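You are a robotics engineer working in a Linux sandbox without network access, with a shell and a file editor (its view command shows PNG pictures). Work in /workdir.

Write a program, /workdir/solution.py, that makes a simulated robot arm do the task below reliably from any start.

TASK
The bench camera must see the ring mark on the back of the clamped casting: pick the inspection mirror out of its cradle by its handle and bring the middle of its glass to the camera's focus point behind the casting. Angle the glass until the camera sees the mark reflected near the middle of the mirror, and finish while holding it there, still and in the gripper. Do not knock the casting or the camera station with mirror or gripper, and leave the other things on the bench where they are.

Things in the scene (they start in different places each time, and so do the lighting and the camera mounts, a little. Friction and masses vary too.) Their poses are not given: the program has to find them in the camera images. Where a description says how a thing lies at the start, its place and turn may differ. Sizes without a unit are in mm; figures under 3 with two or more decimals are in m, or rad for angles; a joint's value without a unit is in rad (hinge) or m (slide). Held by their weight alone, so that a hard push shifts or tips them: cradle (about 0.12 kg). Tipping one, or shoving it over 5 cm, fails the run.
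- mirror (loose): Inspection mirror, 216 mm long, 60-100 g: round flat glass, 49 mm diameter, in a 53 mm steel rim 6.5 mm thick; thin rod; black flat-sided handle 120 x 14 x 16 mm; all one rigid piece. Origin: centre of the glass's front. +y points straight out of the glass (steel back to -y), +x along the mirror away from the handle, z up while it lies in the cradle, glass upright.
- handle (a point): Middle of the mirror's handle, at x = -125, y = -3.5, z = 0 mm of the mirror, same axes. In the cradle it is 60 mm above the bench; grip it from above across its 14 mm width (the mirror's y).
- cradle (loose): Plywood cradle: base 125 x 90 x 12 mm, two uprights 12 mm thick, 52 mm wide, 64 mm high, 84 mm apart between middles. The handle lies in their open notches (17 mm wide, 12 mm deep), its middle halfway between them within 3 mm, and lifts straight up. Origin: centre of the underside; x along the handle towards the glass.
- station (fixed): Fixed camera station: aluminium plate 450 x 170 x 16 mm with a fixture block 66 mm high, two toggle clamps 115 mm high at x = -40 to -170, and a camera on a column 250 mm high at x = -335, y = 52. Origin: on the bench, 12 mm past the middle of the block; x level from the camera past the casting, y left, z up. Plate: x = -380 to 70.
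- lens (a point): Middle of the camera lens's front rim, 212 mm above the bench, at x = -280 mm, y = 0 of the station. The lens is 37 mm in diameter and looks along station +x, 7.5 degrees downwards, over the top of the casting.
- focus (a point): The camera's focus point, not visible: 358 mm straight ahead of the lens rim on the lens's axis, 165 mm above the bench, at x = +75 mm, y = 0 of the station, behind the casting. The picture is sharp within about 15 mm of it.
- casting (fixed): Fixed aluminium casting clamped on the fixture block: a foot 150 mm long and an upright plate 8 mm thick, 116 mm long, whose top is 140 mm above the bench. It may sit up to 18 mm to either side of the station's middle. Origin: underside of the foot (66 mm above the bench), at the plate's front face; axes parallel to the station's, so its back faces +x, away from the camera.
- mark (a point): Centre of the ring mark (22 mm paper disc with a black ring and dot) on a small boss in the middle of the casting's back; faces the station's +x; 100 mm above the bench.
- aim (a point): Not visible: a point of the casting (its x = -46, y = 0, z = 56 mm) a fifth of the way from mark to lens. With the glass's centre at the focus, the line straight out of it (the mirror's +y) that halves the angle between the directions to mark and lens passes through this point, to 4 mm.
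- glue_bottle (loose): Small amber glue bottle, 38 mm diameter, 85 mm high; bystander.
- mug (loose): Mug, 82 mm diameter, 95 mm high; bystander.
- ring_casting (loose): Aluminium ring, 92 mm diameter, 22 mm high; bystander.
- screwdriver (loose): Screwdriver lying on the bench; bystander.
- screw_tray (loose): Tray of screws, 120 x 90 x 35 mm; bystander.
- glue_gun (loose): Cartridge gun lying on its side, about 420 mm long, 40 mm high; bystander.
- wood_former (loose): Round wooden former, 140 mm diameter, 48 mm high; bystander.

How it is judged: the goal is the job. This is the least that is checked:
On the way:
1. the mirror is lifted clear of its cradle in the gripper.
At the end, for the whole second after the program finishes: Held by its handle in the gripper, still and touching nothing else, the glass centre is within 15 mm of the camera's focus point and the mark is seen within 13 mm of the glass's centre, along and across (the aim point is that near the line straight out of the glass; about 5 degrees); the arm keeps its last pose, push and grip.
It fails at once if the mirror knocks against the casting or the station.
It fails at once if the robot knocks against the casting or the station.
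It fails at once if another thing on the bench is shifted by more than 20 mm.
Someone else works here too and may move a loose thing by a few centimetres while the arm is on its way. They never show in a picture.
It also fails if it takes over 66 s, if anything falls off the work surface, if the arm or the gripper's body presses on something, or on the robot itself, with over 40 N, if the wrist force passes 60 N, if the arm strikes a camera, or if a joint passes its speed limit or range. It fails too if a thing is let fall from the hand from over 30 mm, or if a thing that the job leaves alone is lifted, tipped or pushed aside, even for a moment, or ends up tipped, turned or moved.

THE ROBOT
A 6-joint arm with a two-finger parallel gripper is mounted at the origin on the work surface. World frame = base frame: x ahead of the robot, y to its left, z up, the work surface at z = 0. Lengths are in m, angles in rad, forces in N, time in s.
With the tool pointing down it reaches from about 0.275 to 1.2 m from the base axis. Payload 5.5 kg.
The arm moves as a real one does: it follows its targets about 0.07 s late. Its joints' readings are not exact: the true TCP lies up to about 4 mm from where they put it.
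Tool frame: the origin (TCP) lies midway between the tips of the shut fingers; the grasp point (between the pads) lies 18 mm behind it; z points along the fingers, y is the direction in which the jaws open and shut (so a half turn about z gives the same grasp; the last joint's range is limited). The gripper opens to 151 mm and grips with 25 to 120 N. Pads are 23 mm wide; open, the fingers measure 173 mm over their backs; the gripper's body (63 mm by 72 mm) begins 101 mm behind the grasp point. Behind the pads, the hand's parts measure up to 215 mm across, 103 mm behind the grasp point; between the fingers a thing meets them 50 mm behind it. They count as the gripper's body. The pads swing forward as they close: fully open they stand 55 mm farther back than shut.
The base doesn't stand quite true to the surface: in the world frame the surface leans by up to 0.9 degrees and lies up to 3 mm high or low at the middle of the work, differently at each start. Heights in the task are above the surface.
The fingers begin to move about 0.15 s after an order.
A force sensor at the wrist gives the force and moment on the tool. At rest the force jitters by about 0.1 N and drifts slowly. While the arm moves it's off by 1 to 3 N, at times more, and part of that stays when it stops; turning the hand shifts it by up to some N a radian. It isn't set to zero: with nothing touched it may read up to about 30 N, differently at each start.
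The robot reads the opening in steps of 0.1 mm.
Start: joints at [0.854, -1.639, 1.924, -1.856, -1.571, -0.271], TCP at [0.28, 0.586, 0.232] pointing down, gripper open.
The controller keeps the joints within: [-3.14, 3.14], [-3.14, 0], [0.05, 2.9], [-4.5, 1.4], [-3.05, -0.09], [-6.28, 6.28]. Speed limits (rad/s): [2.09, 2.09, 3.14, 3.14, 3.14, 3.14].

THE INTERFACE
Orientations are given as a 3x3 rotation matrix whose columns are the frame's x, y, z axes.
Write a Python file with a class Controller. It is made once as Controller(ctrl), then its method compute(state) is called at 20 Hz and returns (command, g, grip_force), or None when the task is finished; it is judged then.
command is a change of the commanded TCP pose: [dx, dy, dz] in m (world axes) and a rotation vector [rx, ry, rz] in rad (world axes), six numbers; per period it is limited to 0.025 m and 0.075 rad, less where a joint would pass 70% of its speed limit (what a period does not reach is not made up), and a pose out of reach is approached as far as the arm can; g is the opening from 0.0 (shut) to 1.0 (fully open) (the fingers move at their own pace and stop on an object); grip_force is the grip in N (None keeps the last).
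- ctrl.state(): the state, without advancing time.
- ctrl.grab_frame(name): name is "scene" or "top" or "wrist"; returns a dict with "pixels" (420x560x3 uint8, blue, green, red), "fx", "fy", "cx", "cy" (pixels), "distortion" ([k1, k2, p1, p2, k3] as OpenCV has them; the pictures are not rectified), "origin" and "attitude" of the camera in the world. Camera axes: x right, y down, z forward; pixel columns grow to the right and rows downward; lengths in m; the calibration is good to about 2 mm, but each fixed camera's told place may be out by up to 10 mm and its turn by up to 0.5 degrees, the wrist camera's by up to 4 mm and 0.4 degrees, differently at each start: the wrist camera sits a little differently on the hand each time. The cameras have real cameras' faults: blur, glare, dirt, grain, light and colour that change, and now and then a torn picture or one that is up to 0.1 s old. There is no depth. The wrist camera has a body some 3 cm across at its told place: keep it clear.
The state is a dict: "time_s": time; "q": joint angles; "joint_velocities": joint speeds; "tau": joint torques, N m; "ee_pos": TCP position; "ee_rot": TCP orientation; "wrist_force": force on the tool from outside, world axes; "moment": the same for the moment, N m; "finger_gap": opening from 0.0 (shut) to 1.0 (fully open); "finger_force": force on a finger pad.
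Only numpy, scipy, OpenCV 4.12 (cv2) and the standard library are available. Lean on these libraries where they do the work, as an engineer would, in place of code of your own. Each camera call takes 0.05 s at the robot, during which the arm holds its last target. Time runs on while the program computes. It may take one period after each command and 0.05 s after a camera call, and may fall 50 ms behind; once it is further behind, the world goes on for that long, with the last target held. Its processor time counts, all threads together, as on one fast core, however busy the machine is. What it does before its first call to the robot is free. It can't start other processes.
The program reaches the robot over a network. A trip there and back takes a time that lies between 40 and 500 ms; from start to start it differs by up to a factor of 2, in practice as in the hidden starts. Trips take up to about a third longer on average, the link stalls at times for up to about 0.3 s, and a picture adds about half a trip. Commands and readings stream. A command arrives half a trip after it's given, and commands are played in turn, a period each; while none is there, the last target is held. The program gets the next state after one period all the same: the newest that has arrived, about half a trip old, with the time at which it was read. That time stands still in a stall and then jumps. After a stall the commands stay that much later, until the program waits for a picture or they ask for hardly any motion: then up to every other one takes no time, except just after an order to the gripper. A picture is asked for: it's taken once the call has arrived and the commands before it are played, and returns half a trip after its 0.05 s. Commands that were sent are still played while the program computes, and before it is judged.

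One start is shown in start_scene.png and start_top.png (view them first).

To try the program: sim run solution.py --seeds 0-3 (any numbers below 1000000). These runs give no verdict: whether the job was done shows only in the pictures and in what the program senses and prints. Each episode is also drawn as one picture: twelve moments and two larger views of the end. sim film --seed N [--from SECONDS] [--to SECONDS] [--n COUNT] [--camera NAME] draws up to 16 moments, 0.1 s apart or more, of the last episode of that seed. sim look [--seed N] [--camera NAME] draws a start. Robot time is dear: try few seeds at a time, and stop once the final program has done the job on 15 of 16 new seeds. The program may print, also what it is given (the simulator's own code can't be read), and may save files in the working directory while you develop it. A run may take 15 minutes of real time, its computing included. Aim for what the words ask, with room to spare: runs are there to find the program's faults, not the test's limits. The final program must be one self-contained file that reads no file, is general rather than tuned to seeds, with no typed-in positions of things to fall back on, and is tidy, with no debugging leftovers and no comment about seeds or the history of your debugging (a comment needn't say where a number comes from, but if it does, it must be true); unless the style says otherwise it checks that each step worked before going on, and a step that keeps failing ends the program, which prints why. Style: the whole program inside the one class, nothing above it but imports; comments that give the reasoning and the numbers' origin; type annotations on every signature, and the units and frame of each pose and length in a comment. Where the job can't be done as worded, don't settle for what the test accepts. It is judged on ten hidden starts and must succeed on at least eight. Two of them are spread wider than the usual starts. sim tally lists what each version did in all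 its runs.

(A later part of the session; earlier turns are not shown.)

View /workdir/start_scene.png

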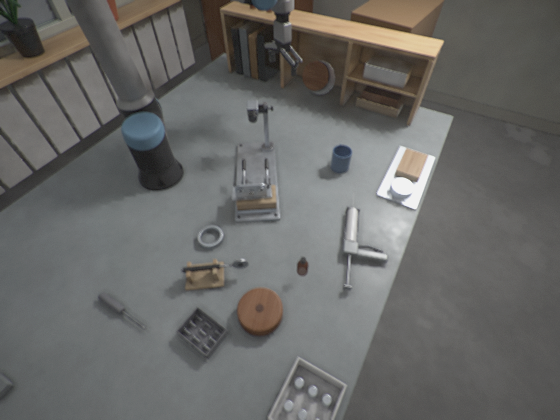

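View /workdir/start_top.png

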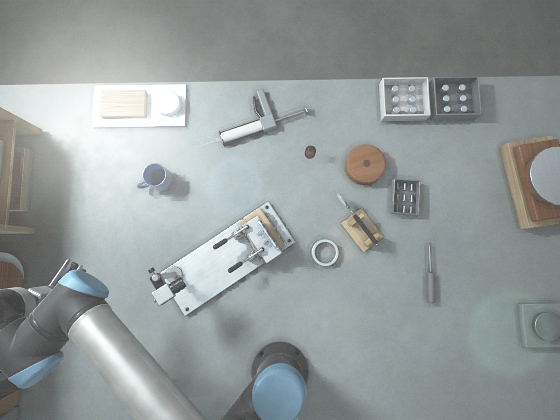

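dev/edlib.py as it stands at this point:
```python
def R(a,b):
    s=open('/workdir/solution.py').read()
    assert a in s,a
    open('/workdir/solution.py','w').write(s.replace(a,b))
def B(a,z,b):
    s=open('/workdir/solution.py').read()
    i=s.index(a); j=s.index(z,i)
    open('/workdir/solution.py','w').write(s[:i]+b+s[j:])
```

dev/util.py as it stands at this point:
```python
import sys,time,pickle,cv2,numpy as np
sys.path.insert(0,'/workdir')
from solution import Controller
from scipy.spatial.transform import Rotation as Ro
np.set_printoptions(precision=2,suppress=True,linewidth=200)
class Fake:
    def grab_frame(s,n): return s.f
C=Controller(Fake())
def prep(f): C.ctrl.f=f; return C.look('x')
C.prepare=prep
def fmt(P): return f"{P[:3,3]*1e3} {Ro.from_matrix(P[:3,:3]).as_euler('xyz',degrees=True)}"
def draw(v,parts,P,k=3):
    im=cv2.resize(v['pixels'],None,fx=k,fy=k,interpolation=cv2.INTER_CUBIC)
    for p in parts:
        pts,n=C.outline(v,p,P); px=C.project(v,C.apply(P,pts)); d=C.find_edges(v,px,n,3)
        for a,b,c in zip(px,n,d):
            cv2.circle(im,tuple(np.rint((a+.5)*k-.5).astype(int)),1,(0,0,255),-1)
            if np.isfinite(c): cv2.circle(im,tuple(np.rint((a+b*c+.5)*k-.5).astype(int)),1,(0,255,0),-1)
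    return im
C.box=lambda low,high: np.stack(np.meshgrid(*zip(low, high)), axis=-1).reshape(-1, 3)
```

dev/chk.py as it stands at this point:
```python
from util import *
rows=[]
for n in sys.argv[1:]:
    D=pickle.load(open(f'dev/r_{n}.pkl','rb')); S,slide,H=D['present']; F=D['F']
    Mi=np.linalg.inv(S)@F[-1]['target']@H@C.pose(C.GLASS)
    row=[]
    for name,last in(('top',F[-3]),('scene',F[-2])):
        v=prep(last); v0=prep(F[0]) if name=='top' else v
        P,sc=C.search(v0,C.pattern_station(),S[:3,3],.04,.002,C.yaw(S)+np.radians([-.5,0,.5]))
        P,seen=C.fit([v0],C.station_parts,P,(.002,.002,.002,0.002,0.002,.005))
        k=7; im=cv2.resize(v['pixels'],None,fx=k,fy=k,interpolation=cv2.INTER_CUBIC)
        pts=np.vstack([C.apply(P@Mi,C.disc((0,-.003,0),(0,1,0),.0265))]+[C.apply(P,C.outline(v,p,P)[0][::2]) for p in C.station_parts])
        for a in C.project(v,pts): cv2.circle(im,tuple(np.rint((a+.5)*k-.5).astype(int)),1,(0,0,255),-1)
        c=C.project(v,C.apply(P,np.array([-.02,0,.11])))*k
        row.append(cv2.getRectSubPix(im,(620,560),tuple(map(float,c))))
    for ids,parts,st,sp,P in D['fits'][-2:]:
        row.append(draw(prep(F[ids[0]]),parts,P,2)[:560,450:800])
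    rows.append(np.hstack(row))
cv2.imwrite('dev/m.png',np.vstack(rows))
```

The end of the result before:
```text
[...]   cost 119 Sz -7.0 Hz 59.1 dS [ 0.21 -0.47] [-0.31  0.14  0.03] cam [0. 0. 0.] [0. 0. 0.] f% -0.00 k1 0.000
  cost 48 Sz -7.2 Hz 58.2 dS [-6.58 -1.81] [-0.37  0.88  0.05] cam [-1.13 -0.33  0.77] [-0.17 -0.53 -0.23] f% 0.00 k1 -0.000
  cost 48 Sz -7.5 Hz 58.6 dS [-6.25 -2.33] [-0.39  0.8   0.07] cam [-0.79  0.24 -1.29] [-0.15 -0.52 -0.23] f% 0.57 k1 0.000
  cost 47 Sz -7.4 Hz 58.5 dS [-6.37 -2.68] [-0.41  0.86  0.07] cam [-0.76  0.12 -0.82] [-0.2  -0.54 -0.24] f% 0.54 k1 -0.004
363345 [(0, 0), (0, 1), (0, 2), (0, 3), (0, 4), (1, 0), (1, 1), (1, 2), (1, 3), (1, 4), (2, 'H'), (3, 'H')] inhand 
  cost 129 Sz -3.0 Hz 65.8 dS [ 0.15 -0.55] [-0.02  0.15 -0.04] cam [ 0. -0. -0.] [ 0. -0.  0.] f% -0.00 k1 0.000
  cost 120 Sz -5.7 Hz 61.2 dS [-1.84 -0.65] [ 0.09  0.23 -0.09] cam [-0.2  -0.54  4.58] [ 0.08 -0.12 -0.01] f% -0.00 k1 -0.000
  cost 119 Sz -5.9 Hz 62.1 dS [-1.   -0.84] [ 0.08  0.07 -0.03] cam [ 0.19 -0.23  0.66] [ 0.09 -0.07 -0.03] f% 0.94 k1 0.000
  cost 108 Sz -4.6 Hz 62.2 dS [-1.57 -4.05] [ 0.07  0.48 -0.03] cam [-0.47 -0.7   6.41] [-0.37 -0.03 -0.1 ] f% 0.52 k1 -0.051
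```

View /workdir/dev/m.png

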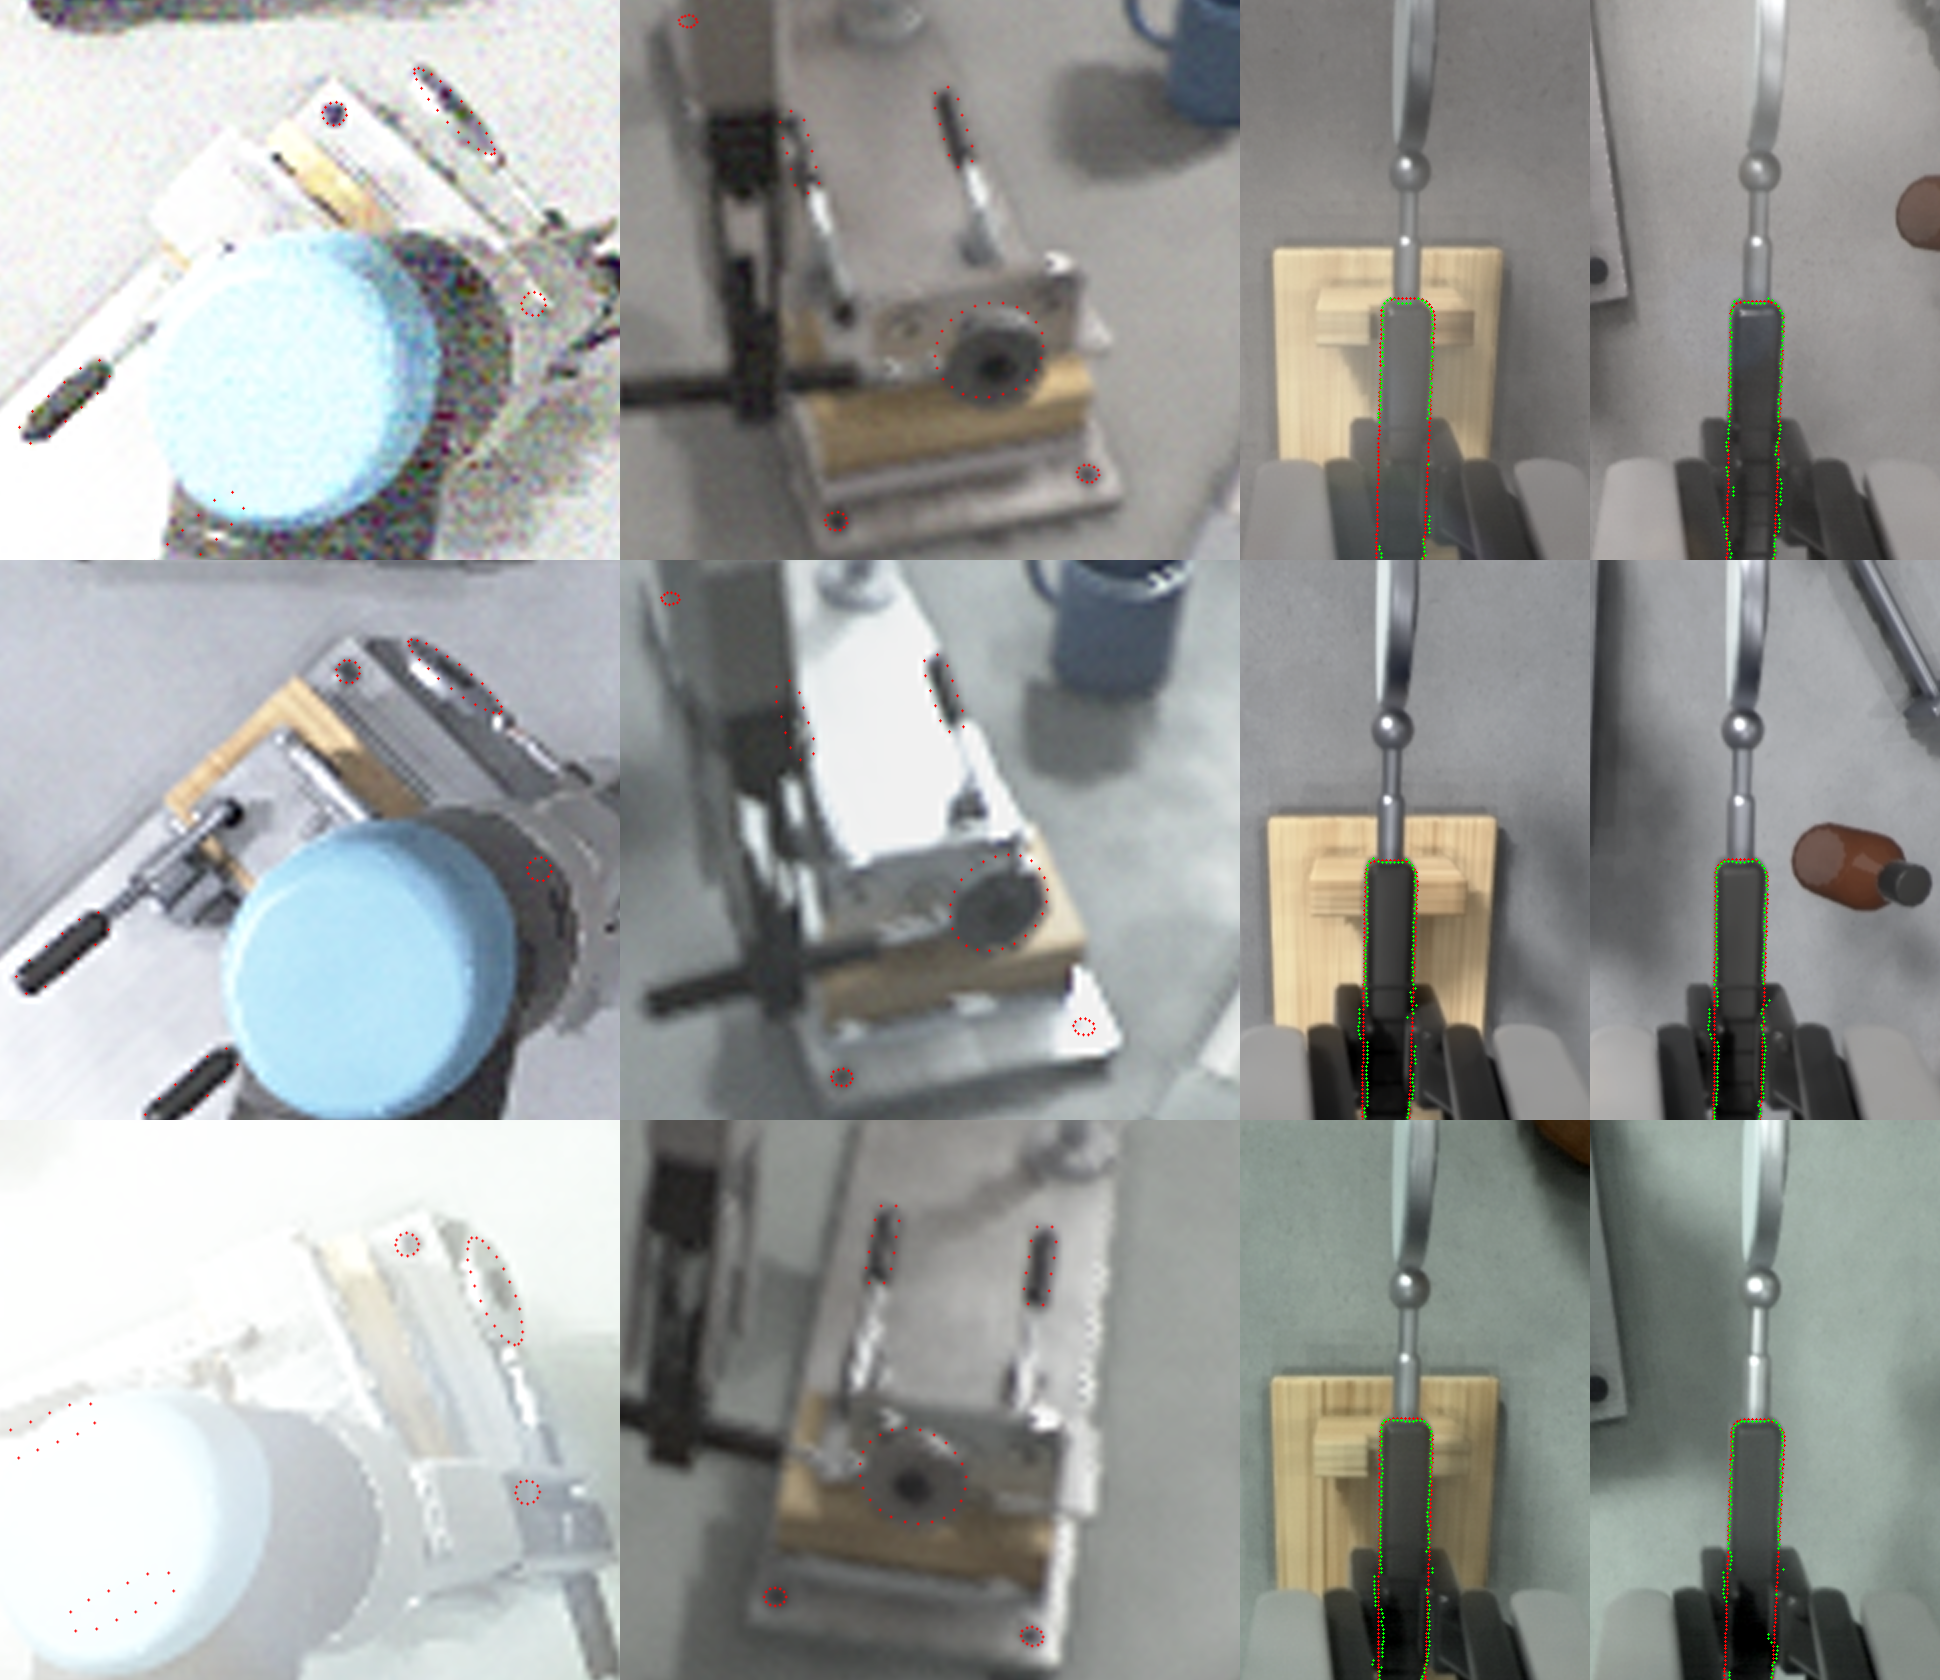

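```bash
cd /workdir; cat > dev/ed.py <<'E'
from edlib import *
R("""        if seen.min() < 0.55 or abs(handle[2, 3] - midway[2, 3]) > 0.009:
            return found[1], "the handle's outline is unclear"
""","""        surplus = handle[2, 3] - midway[2, 3]  # m above the height that the station's plane predicts
        if seen.min() < 0.55 or abs(surplus) > 0.020:
            return found[1], "the handle's outline is unclear"
        # Both heights are a few mm uncertain, one by triangulation and the other by extending
        # the station's lean this far, so take their mean.
        handle = self.pose((0, 0, -surplus / 2)) @ handle
""")
R("""        self.opening = 1.0  # the open fingers are out""","""        yield from self.rise()
        self.opening = 1.0  # the open fingers are out""")
R("""    def measure_handle(self, handle: np.ndarray,
                       station: np.ndarray)""","""    def measure_handle(self, handle: np.ndarray, station: np.ndarray,
                       shift: float)""")
R("costs about 1 mm of height.\n","costs about 1 mm of height.\n        shift (m) moves them along the handle.\n")
R("(0.035, side, 0.35)","(0.035 + shift, side, 0.35)")
R("        for _ in range(5):\n","        for shift in (0.0, -0.025, 0.015, -0.04, 0.0):  # m: each repeat looks from a new place\n")
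R("measure_handle(handle, station)","measure_handle(handle, station, shift)")
B("        return thing @ self.pose(camera)","    def glide",'''        pose = thing @ self.pose(camera) @ attitude @ self.pose(-self.mount)
        # A view need not be exact, so one that is too near the robot's base is pushed outwards.
        pose[:2, 3] *= max(1.0, self.INNER_REACH / np.linalg.norm(pose[:2, 3]))
        return pose

    def rise(self) -> Generator[np.ndarray, None, None]:
        """Goes straight up to the travelling height."""
        climb = self.TRAVEL_HEIGHT - self.target[2, 3]
        if climb > 0.01:
            yield from self.glide(self.pose((0, 0, climb)) @ self.target, self.FAST)

    def travel(self, goal: np.ndarray) -> Generator[np.ndarray, None, None]:
        """Goes to a TCP pose straight up, across above everything on the bench, and straight down."""
        yield from self.rise()
        drop = self.TRAVEL_HEIGHT - goal[2, 3]
        if drop > 0.01:
            yield from self.glide(self.pose((0, 0, drop)) @ goal, self.FAST)
        yield from self.move(goal, self.FAST)

''')
R("    LAST_TRY = 42.0 ","    INNER_REACH = 0.33    # m from the base axis: the arm's limit of 0.275 plus a margin\n    LAST_TRY = 44.0 ")
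R("could not be finished","might not be finished")
R("""        grey = pixels.mean(axis=2)
""","")
R("        grey = cv2.GaussianBlur(grey, (0, 0), 0.6)","""        # Without blue, plywood stays lighter than the handle even when a lamp gleams on that.
        grey = cv2.GaussianBlur(pixels[..., 1:].mean(axis=2), (0, 0), 0.6)""")
B("    def confirm_handle","    # -------",'''    def handle_ends_here(self, view: dict, handle: np.ndarray) -> bool:
        """Whether the black handle gives way to the thin rod where this pose says it does.

        The outline fit cannot tell: the long sides match just as well after a lengthwise move.
        """
        contrasts = []
        for start in (0.048, 0.063):  # m, handle x: 9 mm stretches before and after the end at 0.060
            # Lines 2 mm inside and 3 mm outside both sides of the handle.
            x, y = np.meshgrid(start + np.linspace(0, 0.009, 10), (-0.010, -0.005, 0.005, 0.010))
            lines = self.apply(handle, np.dstack([x, y, np.zeros_like(x)]))
            grey = self.sample(view["light"], self.project(view, lines)).mean(axis=1)
            contrasts.append(min(grey[0] - grey[1], grey[3] - grey[2]))
        return contrasts[0] > max(6.0, 1.5 * contrasts[1])  # 6 grey levels: above the grain

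    def confirm_handle(self, handle: np.ndarray, masked: tuple) -> Optional[np.ndarray]:
        """The handle's pose from a new wrist picture, or None if it is not within 8 mm of the given pose."""
        for _ in range(2):  # a second picture in case the first is torn
            view = self.look("wrist")
            # One view from above tells little about height, so that is held.
            fitted, seen = self.fit([view], [self.handle_part], handle, (0.005, 0.005, 0, 0, 0, 0.03), masked)
            near = np.linalg.norm(fitted[:3, 3] - handle[:3, 3]) < 0.008
            if near and seen.min() > 0.5 and self.handle_ends_here(view, fitted):
                return fitted
        return None

''')
R("""        if lifted is None or not self.holding():
            raise self.Failure("the mirror did not come up with the hand")
""","""        if not self.holding():
            raise self.Failure("the mirror did not come up with the hand")
        if lifted is None:
            print("The gripped handle is hard to see; using its place from just before the grip.")
            return expected
""")
R("""        if self.confirm_handle(self.target @ in_hand, self.BY_FINGERS) is None or not self.holding():
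            raise self.Failure("the mirror has slipped in the fingers")
""","""        if not self.holding():
            raise self.Failure("the mirror was lost at the focus")
        if self.confirm_handle(self.target @ in_hand, self.BY_FINGERS) is None:
            raise self.Failure("the hand is in place and gripping, but the picture does not confirm the handle's seat")
""")
R("np.mean(seen, axis=1).min() > 0.45","np.mean(seen, axis=1).min() > 0.5")
E
python3 dev/ed.py
cat > dev/t5.py <<'E'
from util import *
import glob
for n in sorted(glob.glob('dev/r_*.pkl')):
    D=pickle.load(open(n,'rb')); o=[]
    fits=[f for f in D['fits'] if len(f[0])==1][-4:]
    for k,(ids,parts,st,sp,P) in enumerate(fits):
        C.ctrl.f=D['F'][ids[0]]; m=C.BY_UPRIGHTS if k<2 else C.BY_FINGERS; s=''
        for d in [(0,0,0),(3,3,0),(-3,-3,0),(0,0,-6),(0,0,5),None,(12,0,0),(-12,0,0),(20,0,0),(-20,0,0),(30,2,0),(-30,2,0),(40,0,0),(-40,0,0),(0,20,0),(0,-25,0)]:
            s+='|' if d is None else '.' if C.confirm_handle(P@C.pose(np.array(d)/1e3),m) is None else 'Y'
        o.append(s)
    print(n,*o)
E
export OMP_NUM_THREADS=1; python3 dev/t5.py; python3 dev/t_top.py | awk '{printf "%s %s | ",$2,$3}'
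```

```text
dev/r_141919.pkl YYYYY|.......... YYYYY|Y.....Y... YYYYY|Y......... YYYYY|Y.........
dev/r_303938.pkl YYYYY|..Y....... YYYYY|Y.Y...Y... YYYYY|Y......... YYYYY|Y.........
dev/r_363345.pkl
dev/r_474102.pkl YYYYY|Y....Y.... YYYYY|.Y........ YYYYY|.......... YYYYY|..........
dev/r_482728.pkl YYYYY|.......... YYYYY|.......... YYYYY|YY........ YYYYY|.Y........
dev/r_720103.pkl YYYYY|Y......... YYYYY|.Y........ YYYYY|Y....Y.... YYYYY|.Y........
0.77/0.46 0.97/0.52 | 0.80/0.48 0.98/0.54 | 0.77/0.40 0.96/0.53 | 0.79/0.46 0.98/0.52 | 0.75/0.44 0.97/0.51 | 0.80/0.45 0.94/0.51 | 0.75/0.45 0.96/0.58 | 0.83/0.41 0.98/0.48 | 0.81/0.52 0.98/0.53 | 0.70/0.45 0.78/0.51 | 0.76/0.44 0.96/0.54 | 0.62/0.36 0.90/0.44 | 0.83/0.44 0.98/0.50 | 0.78/0.50 0.96/0.54 | 0.79/0.43 0.92/0.53 | 0.77/0.37 0.96/0.51 | 0.80/0.42 0.97/0.52 | 0.82/0.45 0.97/0.56 | 0.65/0.46 0.80/0.52 | 0.85/0.41 0.95/0.51 | 0.82/0.40 0.98/0.52 | 0.83/0.52 0.97/0.60 | 0.81/0.44 0.94/0.52 | 0.76/0.39 0.98/0.56 | 0.82/0.44 0.96/0.52 | 0.76/0.48 0.96/0.52 | 0.77/0.41 0.94/0.53 | 0.76/0.49 0.97/0.53 | 0.81/0.43 0.98/0.52 | 0.82/0.41 0.96/0.49 | 0.77/0.37 0.96/0.53 | 0.76/0.44 0.95/0.54 | 0.85/0.46 0.88/0.53 | 0.82/0.42 0.97/0.54 | 0.80/0.38 0.98/0.52 | 0.87/0.39 0.97/0.51 | 0.85/0.44 0.96/0.52 | 0.79/0.46 0.97/0.52 | 0.79/0.40 0.96/0.56 | 0.73/0.40 0.82/0.54 | 0.83/0.36 0.92/0.50 |
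```

```bash
cd /workdir; cat > dev/ed.py <<'E'
from edlib import *
B("        contrasts = []","    def confirm_handle",'''        # Four lines along the handle, 2.5 mm inside and 5 mm outside both sides, in 3 mm steps.
        x, y = np.meshgrid(np.linspace(0.030, 0.072, 15), (-0.012, -0.0045, 0.0045, 0.012))
        grey = self.sample(view["light"], self.project(view, self.apply(handle, np.dstack([x, y, np.zeros_like(x)]))))
        contrast = np.minimum(grey[0] - grey[1], grey[3] - grey[2])
        before, after = contrast[x[0] < 0.056], contrast[x[0] > 0.064]  # the end is at 0.060
        # 6 grey levels is above the grain.
        return np.percentile(before, 15) > 6.0 and np.median(before) > 1.5 * np.median(after)

''')
E
python3 dev/ed.py; export OMP_NUM_THREADS=1; python3 dev/t5.py; sed -i 's/-0.0045, 0.0045, 0.012/-0.005, 0.005, 0.012/;s/2.5 mm inside and/2 mm inside and/' solution.py; python3 dev/t5.py
cat > dev/inj.py <<'E'
Base2=Controller
class Controller(Base2):
    k=0
    def approach(s,h):
        s.k+=1
        if s.k==1: h=h@s.pose((.032,.002,0))
        return (yield from super().approach(h))
E
cat solution.py dev/wrap.py dev/inj.py > dev/dbg.py; sim run dev/dbg.py --seeds 12 | tee dev/log
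cat solution.py dev/wrap.py > dev/dbg.py; for s in 2 22 32 39; do sim run dev/dbg.py --seeds $s; done | tee -a dev/log;  python3 dev/chk.py $(awk '/ file /{print $2}' dev/log)
```

View /workdir/dev/m.png

```text
dev/r_141919.pkl YYYYY|..Y....Y.. YYYYY|Y.Y....... YYYYY|Y......... YYYYY|Y.........
dev/r_303938.pkl YYYYY|..Y....Y.. YYYYY|Y.Y....Y.. YYYYY|Y......... YYYYY|Y.........
dev/r_363345.pkl
dev/r_474102.pkl YYYYY|Y....Y.... YYYYY|.Y........ YYYYY|.......... YYYYY|..........
dev/r_482728.pkl YYYYY|.......... YYYYY|.......... YYYYY|YY........ YYYYY|.Y........
dev/r_720103.pkl YYYYY|Y......... YYYYY|.Y.....Y.. YYYYY|Y......... YYYYY|.Y........
dev/r_141919.pkl YYYYY|..Y....Y.. YYYYY|Y......... YYYYY|Y......... YYYYY|Y.........
dev/r_303938.pkl YYYYY|..Y....Y.. YYYYY|Y.Y....Y.. YYYYY|Y......... YYYYY|Y.........
dev/r_363345.pkl
dev/r_474102.pkl YYYYY|Y....Y.... YYYYY|.Y........ YYYYY|.......... YYYYY|..........
dev/r_482728.pkl YYYYY|.......... YYYYY|.......... YYYYY|YY........ YYYYY|.Y........
dev/r_720103.pkl YYYYY|Y......... YYYYY|.Y.....Y.. YYYYY|Y......... YYYYY|.Y........
seed 12: ran (37.04 s, 0.53 s of it while the program computed)
  peaks (forces smoothed over 0.04 s; joint_speed as a share of its limit): {'wrist_N': 14.29, 'joint_speed': 0.45}
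  printed:
    0.0 search [576. 252.   0.] [  0.    0.  -67.5] 0.82
    0.0 search [ 480. -328.    0.] [ 0.  0. 60.] 0.98
    4.1 search [580. 240.   0.] [  0.    0.  -67.5] 0.79
    6.1 fit [580.4 244.   -2. ] [  0.62  -0.05 -67.33] [1.   1.   0.88 1.   1.   0.54 0.92 1.   1.   0.94 0.94 0.  ] d [-3.5  1.8 -2. ] [ 0.62 -0.05  0.17]
    6.1 mark [-10.     0.85]
    10.6 search [ 485.4 -340.2    0. ] [ 0.   0.  58.5] 0.95
    12.7 search [ 479.4 -336.2    0. ] [ 0.   0.  58.5] 0.97
    12.7 fit [ 479.6 -340.7   65.8] [-0.41 -0.47 58.81] [1. 1.] d [-3.   0.6 10.8] [-0.   0.   0.3]
    rod 8 rod 33 14.4 fit [ 497.7 -311.1   60.7] [-0.41 -0.47 58.66] [0.67] d [ 2.6 -2.2  0. ] [ 0.    0.   -0.15]
    14.4 fit [ 499.6 -308.    60.8] [-0.41 -0.47 58.71] [0.67] d [ 6.3 -2.2  0. ] [ 0.   0.  -0.1]
    Picking again: the handle is no longer where it was measured.
    18.3 search [ 484.5 -340.2    0. ] [ 0.    0.   58.81] 0.96
    20.4 search [ 480.5 -336.2    0. ] [ 0.    0.   58.81] 0.95
    20.4 fit [ 479.7 -340.6   65.8] [-0.41 -0.47 58.85] [0.96 0.99] d [-2.9  0.7 10.8] [0.   0.   0.04]
    rod 16 rod 32 22.2 fit [ 478.1 -343.5   60.4] [-0.41 -0.47 58.94] [0.97] d [-3.4 -0.1  0. ] [0.   0.   0.09]
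    23.9 fit [ 477.5 -344.8   60.4] [-0.41 -0.47 58.82] [0.86] d [-1.4 -0.2  0. ] [ 0.    0.   -0.12]
    26.4 hold 10.31 81 [ 1.68 14.76  8.18] [ 321.15  828.84 -395.77]
    27.5 fit [ 481.1 -341.8  100.5] [-0.41 -0.47 59.22] [0.95] d [ 4.4 -1.5  0. ] [-0.   0.   0.4]
    27.5 hold 10.17 81 [ 3.46 12.   -3.82] [-701.43   99.32 -396.79]
    27.5 inhand [ -5.    1.7 -18. ] [180.   0.   0.]
    32.2 hold 10.17 81 [ 3.64 12.32 -3.59] [ 511.34  638.59 -289.02]
    33.9 hold 10.17 81 [ 3.68 12.4  -3.82] [ 503.75  670.33 -300.24]
    33.9 fit [493.3 112.9 162.8] [-19.61  -0.71  26.67] [0.91] d [-4.6  0.3 -0. ] [ 0.    0.   -0.27]
    Done: the mirror is held at the focus, angled to show the mark.
    file 363345
seed 12 drawn, picture: /workdir/pics/film_11_12.png
1 run
seed 2: ran (25.97 s, 0.42 s of it while the program computed)
  peaks (forces smoothed over 0.04 s; joint_speed as a share of its limit): {'wrist_N': 13.31, 'joint_speed': 0.44}
  printed:
    0.0 search [572. -12.   0.] [  0.   0. -75.] 0.82
    0.0 search [ 480. -336.    0.] [ 0.  0. 40.] 0.95
    4.7 search [562. -24.   0.] [  0.   0. -75.] 0.7
    6.4 fit [561.8 -21.   -4. ] [  0.76   0.48 -74.88] [0.83 1.   0.88 1.   1.   0.78 1.   1.   1.   0.96 0.96 0.  ] d [-2.9  0.6 -4. ] [0.76 0.48 0.12]
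    6.4 mark [8.5  0.86]
    9.5 search [ 473.5 -344.6    0. ] [ 0.   0.  38.5] 0.9
    11.5 search [ 475.5 -344.6    0. ] [ 0.   0.  41.5] 0.98
    11.5 fit [ 471.7 -346.2   56. ] [ 0.1  -0.89 40.88] [1.   0.95] d [-2.2  0.7  4.7] [ 0.    0.   -0.61]
    rod 3 rod 28 13.0 fit [ 470.3 -345.9   53.7] [ 0.1  -0.89 40.66] [0.97] d [-0.9  1.1  0. ] [ 0.    0.   -0.22]
    14.6 fit [ 470.  -345.8   53.7] [ 0.1  -0.89 40.65] [0.86] d [-0.2  0.4 -0. ] [-0.    0.   -0.01]
    16.9 hold 10.17 81 [-1.92 -1.88 -2.9 ] [867.84 651.13 -23.91]
    18.1 fit [ 472.7 -347.2   93.7] [ 0.11 -0.89 40.28] [0.89] d [ 1.2 -2.9  0. ] [ 0.    0.   -0.37]
    18.1 hold 10.17 81 [ -0.42  -3.75 -14.01] [136.64 141.51 -38.22]
    18.1 inhand [ -7.    2.5 -18. ] [180.   0.   0.]
    21.7 hold 10.17 81 [ -0.9   -3.78 -13.64] [1285.46  270.19   -7.54]
    23.3 hold 10.17 81 [ -1.11  -3.79 -13.61] [1319.67  286.56   -9.59]
    23.3 fit [ 456.4 -123.9  159.9] [-19.    -0.83  11.19] [1.] d [-1.4 -0.1  0. ] [ 0.    0.   -0.33]
    Done: the mirror is held at the focus, angled to show the mark.
    file 35316
seed 2 drawn, picture: /workdir/pics/film_12_2.png
1 run
seed 22: ran (26.03 s, 0.49 s of it while the program computed)
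  peaks (forces smoothed over 0.04 s; joint_speed as a share of its limit): {'wrist_N': 16.02, 'joint_speed': 0.4}
  printed:
    0.0 search [628. -80.   0.] [  0.   0. -65.] 0.81
    0.0 search [ 388. -192.    0.] [ 0.  0. 35.] 0.93
    5.0 search [636. -82.   0.] [  0.   0. -65.] 0.82
    6.8 fit [633.4 -79.5  -5. ] [  0.21  -0.03 -65.03] [1.   0.88 1.   1.   1.   0.74 0.96 1.   1.   0.98 0.96 0.  ] d [-3.4 -1.3 -5. ] [ 0.21 -0.03 -0.03]
    6.8 mark [17.    0.87]
    10.4 search [ 391.8 -194.1    0. ] [ 0.   0.  36.5] 0.96
    12.3 search [ 391.8 -192.1    0. ] [ 0.   0.  36.5] 0.96
    12.3 fit [ 392.3 -193.    59.9] [-0.07 -0.2  36.73] [1. 1.] d [ 0.6 -0.3  5.9] [0.   0.   0.23]
    rod 2 rod 133 13.8 fit [ 391.1 -193.8   57. ] [-0.07 -0.2  36.72] [1.] d [-1.4  0.1  0. ] [ 0.    0.   -0.01]
    15.3 fit [ 390.3 -194.2   57. ] [-0.07 -0.2  36.61] [0.91] d [-0.8  0.1  0. ] [ 0.   0.  -0.1]
    17.6 hold 10.45 80 [-6.69 -6.86 -4.6 ] [ 272.26 1119.94   89.89]
    18.7 fit [ 392.  -195.6   97. ] [-0.07 -0.2  36.24] [0.97] d [ 0.5 -2.1 -0. ] [ 0.    0.   -0.37]
    18.7 hold 10.45 81 [ -4.2   -9.88 -18.16] [-866.35  172.82  110.48]
    18.7 inhand [ -8.3   2.  -18. ] [180.   0.   0.]
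    22.0 hold 10.31 81 [ -4.07  -9.62 -18.29] [376.81 781.81 -83.04]
    23.5 hold 10.31 81 [ -4.25  -9.67 -18.34] [404.03 818.95 -77.87]
    23.5 fit [ 546.3 -188.9  160.7] [-19.42  -0.38  17.28] [0.97] d [-0.1  0.1  0. ] [-0.    0.   -0.51]
    Done: the mirror is held at the focus, angled to show the mark.
    file 401622
seed 22 drawn, picture: /workdir/pics/film_13_22.png
1 run
seed 32: ran (25.5 s, 0.47 s of it while the program computed)
  peaks (forces smoothed over 0.04 s; joint_speed as a share of its limit): {'wrist_N': 13.6, 'joint_speed': 0.5}
  printed:
    0.0 search [512. 208.   0.] [  0.   0. -50.] 0.8
    0.0 search [ 524. -176.    0.] [ 0.  0. 60.] 0.9
    3.8 search [516. 186.   0.] [  0.    0.  -51.5] 0.71
    5.6 fit [516.  187.    0.1] [  0.75   0.05 -51.52] [1.   1.   0.88 1.   1.   0.83 0.83 1.   1.   0.92 0.96 0.  ] d [-0.8  0.6  0.1] [ 0.75  0.05 -0.02]
    5.6 mark [17.5   0.88]
    8.9 search [ 531.4 -198.5    0. ] [ 0.   0.  58.5] 0.96
    10.9 search [ 527.4 -196.5    0. ] [ 0.   0.  58.5] 0.98
    10.9 fit [ 527.6 -197.7   63.8] [-0.21 -0.72 58.64] [1.  0.9] d [-0.3  1.2  7. ] [-0.    0.    0.14]
    rod 2 rod 55 12.5 fit [ 527.3 -197.9   60.3] [-0.22 -0.72 58.71] [1.] d [-0.3  0.2  0. ] [-0.    0.    0.07]
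    14.1 fit [ 527.3 -198.2   60.3] [-0.22 -0.72 58.78] [0.87] d [-0.2 -0.2  0. ] [-0.    0.    0.06]
    16.5 hold 10.02 81 [ 2.01 -1.53 17.49] [ 658.05  569.98 -117.14]
    17.6 fit [ 528.7 -198.   100.3] [-0.21 -0.72 58.5 ] [0.97] d [ 0.8 -1.1  0. ] [-0.    0.   -0.28]
    17.6 hold 10.02 81 [ 3.73 -3.07  5.84] [  31.95  -90.36 -111.62]
    17.6 inhand [ -7.4   1.3 -18. ] [180.   0.   0.]
    21.2 hold 9.88 81 [ 3.4  -2.27  5.82] [993.21 491.18 -72.08]
    22.7 hold 9.88 81 [ 3.33 -2.52  5.71] [1020.32  525.61  -55.42]
    22.7 fit [454.8  59.5 164.4] [-19.26  -0.98  30.39] [0.97] d [-0.7  0.4  0. ] [ 0.    0.   -0.71]
    Done: the mirror is held at the focus, angled to show the mark.
    file 389862
seed 32 drawn, picture: /workdir/pics/film_14_32.png
1 run
seed 39: ran (26.24 s, 0.43 s of it while the program computed)
  peaks (forces smoothed over 0.04 s; joint_speed as a share of its limit): {'wrist_N': 15.49, 'joint_speed': 0.36}
  printed:
    0.0 search [652. 136.   0.] [  0.    0.  -37.5] 0.78
    0.0 search [ 492. -236.    0.] [ 0.  0. 65.] 0.83
    4.3 search [660. 134.   0.] [  0.   0. -37.] 0.72
    6.0 fit [656.3 137.8   2. ] [  1.2    0.03 -37.25] [1.   1.   1.   1.   1.   0.8  0.96 1.   0.88 0.94 0.92 0.  ] d [-5.2  0.8  2. ] [ 1.2   0.03 -0.25]
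    6.0 mark [10.5   0.88]
    10.2 search [ 491.3 -236.9    0. ] [ 0.  0. 65.] 0.97
    12.1 search [ 491.3 -236.9    0. ] [ 0.   0.  66.5] 0.96
    12.1 fit [ 489.8 -239.2   58.2] [-0.21 -1.19 64.32] [1.   0.98] d [-1.5  0.2  4.6] [ 0.    0.   -2.19]
    rod 2 rod 80 13.6 fit [ 489.6 -239.5   55.9] [-0.22 -1.18 64.48] [0.98] d [-0.4  0.1  0. ] [0.   0.   0.16]
    15.2 fit [ 489.8 -239.    55.9] [-0.22 -1.18 64.52] [0.82] d [ 0.6 -0.   0. ] [-0.    0.    0.05]
    17.5 hold 10.17 81 [-14.11  14.33   8.45] [ 838.83 1052.26  256.33]
    18.5 fit [ 492.8 -240.2   95.9] [-0.21 -1.19 64.2 ] [0.91] d [ 0.1 -3.2  0. ] [ 0.    0.   -0.32]
    18.5 hold 10.17 81 [-11.16  11.63  -4.81] [-222.03   -7.51  235.93]
    18.5 inhand [ -7.3   3.2 -18. ] [180.   0.   0.]
    22.2 hold 10.02 81 [-11.13  11.77  -4.91] [619.1  922.35 343.36]
    23.7 hold 10.02 81 [-11.13  11.61  -4.97] [644.23 957.13 310.16]
    23.7 fit [632.5  -6.9 165.5] [-19.39  -1.22  48.23] [0.94] d [-1.2 -0.1  0. ] [ 0.    0.   -0.05]
    Done: the mirror is held at the focus, angled to show the mark.
    file 1115663
seed 39 drawn, picture: /workdir/pics/film_15_39.png
1 run
```

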